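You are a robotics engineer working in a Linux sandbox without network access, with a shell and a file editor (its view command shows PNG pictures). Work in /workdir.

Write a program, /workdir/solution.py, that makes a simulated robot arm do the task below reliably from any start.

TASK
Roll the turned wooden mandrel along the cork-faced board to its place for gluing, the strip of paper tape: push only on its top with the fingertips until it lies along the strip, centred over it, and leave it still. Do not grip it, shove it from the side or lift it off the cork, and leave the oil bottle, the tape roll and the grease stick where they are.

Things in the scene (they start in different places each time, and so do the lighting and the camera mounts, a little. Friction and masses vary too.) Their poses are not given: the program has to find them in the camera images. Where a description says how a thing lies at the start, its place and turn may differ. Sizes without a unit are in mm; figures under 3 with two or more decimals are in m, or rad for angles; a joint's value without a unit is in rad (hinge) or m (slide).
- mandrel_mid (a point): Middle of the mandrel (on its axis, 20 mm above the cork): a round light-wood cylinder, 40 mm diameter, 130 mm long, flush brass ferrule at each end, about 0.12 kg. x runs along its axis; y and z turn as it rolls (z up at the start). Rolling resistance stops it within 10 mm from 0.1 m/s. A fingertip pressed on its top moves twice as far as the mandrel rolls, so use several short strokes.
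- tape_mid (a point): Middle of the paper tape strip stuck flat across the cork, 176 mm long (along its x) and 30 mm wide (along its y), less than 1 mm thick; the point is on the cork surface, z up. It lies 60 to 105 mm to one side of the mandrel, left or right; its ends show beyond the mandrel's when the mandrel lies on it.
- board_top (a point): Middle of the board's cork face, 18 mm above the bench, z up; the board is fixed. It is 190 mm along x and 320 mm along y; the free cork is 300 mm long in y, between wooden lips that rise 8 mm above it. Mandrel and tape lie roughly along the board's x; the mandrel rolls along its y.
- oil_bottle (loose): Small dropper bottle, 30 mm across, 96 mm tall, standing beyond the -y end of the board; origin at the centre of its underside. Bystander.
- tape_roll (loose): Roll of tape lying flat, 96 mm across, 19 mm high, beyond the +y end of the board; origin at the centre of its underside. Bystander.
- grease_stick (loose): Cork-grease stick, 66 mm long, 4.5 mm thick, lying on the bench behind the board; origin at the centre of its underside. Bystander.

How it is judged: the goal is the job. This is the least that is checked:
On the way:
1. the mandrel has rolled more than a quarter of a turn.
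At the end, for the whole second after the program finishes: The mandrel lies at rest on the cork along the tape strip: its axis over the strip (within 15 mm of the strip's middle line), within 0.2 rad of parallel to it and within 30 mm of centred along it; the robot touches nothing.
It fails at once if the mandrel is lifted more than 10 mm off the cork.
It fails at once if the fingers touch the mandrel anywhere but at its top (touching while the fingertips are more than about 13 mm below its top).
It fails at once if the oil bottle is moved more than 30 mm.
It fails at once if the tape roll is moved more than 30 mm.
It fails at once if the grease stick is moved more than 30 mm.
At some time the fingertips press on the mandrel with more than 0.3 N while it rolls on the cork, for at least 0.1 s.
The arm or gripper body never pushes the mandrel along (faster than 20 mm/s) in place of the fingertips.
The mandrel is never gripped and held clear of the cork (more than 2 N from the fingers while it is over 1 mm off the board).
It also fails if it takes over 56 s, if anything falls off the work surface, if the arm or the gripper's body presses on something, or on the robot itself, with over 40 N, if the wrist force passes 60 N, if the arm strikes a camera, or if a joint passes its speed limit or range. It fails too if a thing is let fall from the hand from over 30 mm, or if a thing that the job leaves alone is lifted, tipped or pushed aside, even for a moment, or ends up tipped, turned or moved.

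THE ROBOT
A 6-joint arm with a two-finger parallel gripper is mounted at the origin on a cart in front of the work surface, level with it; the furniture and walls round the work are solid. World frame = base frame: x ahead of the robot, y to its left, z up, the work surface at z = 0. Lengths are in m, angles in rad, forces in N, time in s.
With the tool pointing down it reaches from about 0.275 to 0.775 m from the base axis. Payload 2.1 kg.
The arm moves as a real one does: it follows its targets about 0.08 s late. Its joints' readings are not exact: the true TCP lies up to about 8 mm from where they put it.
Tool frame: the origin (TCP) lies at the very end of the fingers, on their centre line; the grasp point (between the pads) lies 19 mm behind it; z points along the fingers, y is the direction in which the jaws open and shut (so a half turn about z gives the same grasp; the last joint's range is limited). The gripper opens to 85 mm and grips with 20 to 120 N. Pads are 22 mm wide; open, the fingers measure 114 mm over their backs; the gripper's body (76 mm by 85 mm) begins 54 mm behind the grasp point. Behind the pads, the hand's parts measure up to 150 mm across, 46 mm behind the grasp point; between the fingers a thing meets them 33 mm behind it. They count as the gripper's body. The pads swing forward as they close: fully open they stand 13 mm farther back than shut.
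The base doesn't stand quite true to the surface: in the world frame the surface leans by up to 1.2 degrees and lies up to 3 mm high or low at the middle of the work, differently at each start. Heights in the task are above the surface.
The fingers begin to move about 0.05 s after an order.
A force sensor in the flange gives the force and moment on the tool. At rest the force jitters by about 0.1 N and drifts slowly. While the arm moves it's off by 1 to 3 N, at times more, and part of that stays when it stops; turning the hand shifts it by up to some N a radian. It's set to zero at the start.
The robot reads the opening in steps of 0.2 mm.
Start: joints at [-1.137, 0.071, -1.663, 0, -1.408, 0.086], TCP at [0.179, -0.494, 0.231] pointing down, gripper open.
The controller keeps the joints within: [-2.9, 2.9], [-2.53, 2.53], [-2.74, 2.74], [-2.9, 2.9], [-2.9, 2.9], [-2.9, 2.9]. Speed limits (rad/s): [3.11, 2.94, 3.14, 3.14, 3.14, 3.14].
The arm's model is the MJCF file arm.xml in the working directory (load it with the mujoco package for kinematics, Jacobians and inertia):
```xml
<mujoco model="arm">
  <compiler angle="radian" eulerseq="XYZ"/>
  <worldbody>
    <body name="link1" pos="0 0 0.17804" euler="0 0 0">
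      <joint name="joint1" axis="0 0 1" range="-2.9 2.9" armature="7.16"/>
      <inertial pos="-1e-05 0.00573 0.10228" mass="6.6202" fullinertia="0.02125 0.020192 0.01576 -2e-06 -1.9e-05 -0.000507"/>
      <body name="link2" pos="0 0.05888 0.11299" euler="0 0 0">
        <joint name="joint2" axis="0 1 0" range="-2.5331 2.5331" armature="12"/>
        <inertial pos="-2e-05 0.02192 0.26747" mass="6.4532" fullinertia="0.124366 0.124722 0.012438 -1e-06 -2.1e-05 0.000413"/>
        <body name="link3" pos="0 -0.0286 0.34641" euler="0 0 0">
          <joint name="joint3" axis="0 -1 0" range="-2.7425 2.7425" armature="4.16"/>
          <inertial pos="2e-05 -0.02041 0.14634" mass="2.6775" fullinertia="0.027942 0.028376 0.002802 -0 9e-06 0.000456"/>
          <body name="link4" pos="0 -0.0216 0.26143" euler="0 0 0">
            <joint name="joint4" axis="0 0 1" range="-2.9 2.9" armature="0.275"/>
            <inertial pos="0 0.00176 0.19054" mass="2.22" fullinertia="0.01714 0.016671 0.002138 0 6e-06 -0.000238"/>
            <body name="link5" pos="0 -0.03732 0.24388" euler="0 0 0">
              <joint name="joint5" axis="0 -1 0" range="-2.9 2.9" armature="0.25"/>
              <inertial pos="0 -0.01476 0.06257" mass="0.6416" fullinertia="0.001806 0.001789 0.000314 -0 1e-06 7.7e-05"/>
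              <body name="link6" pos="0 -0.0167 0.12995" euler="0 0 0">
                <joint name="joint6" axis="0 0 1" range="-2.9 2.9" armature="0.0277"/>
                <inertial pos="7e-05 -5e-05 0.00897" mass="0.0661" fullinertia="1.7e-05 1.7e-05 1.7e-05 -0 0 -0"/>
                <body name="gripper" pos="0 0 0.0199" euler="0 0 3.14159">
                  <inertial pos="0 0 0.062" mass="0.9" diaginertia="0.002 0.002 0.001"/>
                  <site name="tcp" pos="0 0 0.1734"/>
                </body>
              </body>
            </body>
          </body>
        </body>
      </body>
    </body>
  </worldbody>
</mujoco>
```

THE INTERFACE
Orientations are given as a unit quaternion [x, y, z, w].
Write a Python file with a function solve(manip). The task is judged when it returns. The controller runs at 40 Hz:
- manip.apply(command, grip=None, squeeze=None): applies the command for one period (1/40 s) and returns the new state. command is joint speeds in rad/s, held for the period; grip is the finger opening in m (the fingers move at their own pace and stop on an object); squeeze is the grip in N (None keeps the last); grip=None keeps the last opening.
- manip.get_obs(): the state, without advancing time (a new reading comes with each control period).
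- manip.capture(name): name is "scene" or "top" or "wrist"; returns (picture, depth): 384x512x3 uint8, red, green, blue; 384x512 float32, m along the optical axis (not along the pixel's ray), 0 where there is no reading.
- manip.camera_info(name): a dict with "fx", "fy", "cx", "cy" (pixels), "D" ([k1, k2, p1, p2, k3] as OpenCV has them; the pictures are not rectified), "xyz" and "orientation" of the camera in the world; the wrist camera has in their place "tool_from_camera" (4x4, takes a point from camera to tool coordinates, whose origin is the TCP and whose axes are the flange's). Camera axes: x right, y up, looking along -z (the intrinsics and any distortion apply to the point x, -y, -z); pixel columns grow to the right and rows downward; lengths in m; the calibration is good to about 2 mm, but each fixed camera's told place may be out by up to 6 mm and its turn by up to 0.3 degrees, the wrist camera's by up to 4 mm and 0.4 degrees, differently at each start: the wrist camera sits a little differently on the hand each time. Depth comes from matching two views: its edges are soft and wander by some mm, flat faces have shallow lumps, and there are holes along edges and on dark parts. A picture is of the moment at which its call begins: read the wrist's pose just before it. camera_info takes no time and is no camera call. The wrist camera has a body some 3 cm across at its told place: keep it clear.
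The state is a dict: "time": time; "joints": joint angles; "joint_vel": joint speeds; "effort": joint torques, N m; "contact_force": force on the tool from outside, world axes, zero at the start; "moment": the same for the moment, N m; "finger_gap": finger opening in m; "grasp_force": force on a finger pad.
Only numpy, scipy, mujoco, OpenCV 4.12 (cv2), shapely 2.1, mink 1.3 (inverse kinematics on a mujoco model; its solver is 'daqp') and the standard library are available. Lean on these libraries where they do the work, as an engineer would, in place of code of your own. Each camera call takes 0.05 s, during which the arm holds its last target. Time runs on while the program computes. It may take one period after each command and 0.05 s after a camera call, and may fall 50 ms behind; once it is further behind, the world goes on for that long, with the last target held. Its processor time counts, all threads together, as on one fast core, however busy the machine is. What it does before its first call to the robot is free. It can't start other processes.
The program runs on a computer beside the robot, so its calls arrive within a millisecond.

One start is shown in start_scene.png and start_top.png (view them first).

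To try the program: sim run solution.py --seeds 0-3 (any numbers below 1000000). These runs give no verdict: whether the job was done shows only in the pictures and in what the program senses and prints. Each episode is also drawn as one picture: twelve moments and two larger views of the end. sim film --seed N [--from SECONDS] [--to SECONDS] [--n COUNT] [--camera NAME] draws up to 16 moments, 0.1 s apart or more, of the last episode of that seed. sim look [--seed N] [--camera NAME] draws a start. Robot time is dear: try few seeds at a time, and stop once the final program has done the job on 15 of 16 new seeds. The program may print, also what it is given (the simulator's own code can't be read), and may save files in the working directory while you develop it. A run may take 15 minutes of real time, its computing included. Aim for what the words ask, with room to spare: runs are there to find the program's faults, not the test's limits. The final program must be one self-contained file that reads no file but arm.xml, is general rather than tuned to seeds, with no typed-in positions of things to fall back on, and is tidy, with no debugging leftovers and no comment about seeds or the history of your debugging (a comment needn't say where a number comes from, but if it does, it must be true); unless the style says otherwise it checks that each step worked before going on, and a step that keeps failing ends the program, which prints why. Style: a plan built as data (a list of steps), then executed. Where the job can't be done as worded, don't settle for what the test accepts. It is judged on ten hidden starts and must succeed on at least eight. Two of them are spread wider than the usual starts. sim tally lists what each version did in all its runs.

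View /workdir/start_scene.png

View /workdir/start_top.png

```bash
cd /workdir; ls -la; cat arm.xml; sim --help; nproc
```

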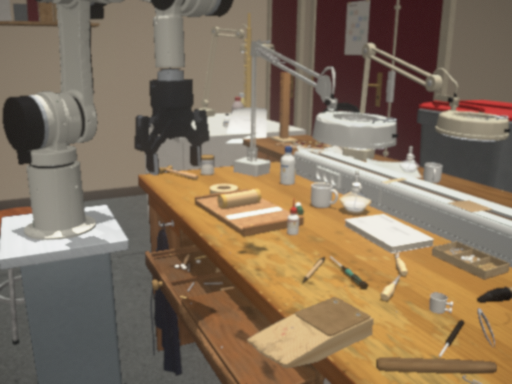

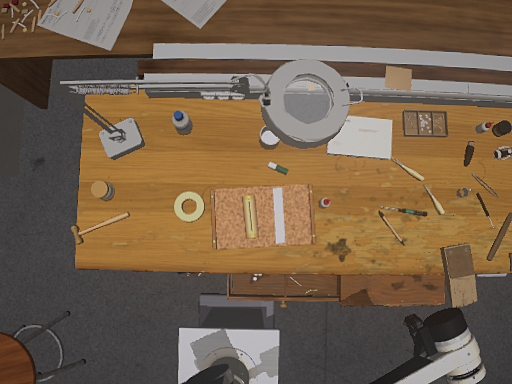

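```text
total 528
drwxr-xr-x  3 agent agent   4096 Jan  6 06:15 .
drwxr-xr-x 23 root  root    4096 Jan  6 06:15 ..
-rw-r--r--  1 agent agent   2074 Jan  1  1970 arm.xml
drwxr-xr-x  2 agent agent   4096 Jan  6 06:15 pics
-rw-r--r--  1 agent agent 244573 Jan  1  1970 start_scene.png
-rw-r--r--  1 agent agent 277622 Jan  1  1970 start_top.png
<mujoco model="arm">
  <compiler angle="radian" eulerseq="XYZ"/>
  <worldbody>
    <body name="link1" pos="0 0 0.17804" euler="0 0 0">
      <joint name="joint1" axis="0 0 1" range="-2.9 2.9" armature="7.16"/>
      <inertial pos="-1e-05 0.00573 0.10228" mass="6.6202" fullinertia="0.02125 0.020192 0.01576 -2e-06 -1.9e-05 -0.000507"/>
      <body name="link2" pos="0 0.05888 0.11299" euler="0 0 0">
        <joint name="joint2" axis="0 1 0" range="-2.5331 2.5331" armature="12"/>
        <inertial pos="-2e-05 0.02192 0.26747" mass="6.4532" fullinertia="0.124366 0.124722 0.012438 -1e-06 -2.1e-05 0.000413"/>
        <body name="link3" pos="0 -0.0286 0.34641" euler="0 0 0">
          <joint name="joint3" axis="0 -1 0" range="-2.7425 2.7425" armature="4.16"/>
          <inertial pos="2e-05 -0.02041 0.14634" mass="2.6775" fullinertia="0.027942 0.028376 0.002802 -0 9e-06 0.000456"/>
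          <body name="link4" pos="0 -0.0216 0.26143" euler="0 0 0">
            <joint name="joint4" axis="0 0 1" range="-2.9 2.9" armature="0.275"/>
            <inertial pos="0 0.00176 0.19054" mass="2.22" fullinertia="0.01714 0.016671 0.002138 0 6e-06 -0.000238"/>
            <body name="link5" pos="0 -0.03732 0.24388" euler="0 0 0">
              <joint name="joint5" axis="0 -1 0" range="-2.9 2.9" armature="0.25"/>
              <inertial pos="0 -0.01476 0.06257" mass="0.6416" fullinertia="0.001806 0.001789 0.000314 -0 1e-06 7.7e-05"/>
              <body name="link6" pos="0 -0.0167 0.12995" euler="0 0 0">
                <joint name="joint6" axis="0 0 1" range="-2.9 2.9" armature="0.0277"/>
                <inertial pos="7e-05 -5e-05 0.00897" mass="0.0661" fullinertia="1.7e-05 1.7e-05 1.7e-05 -0 0 -0"/>
                <body name="gripper" pos="0 0 0.0199" euler="0 0 3.14159">
                  <inertial pos="0 0 0.062" mass="0.9" diaginertia="0.002 0.002 0.001"/>
                  <site name="tcp" pos="0 0 0.1734"/>
                </body>
              </body>
            </body>
          </body>
        </body>
      </body>
    </body>
  </worldbody>
</mujoco>usage: sim [-h] {run,look,film,tally} ...

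positional arguments:
  {run,look,film,tally}

options:
  -h, --help            show this help message and exit
4
```

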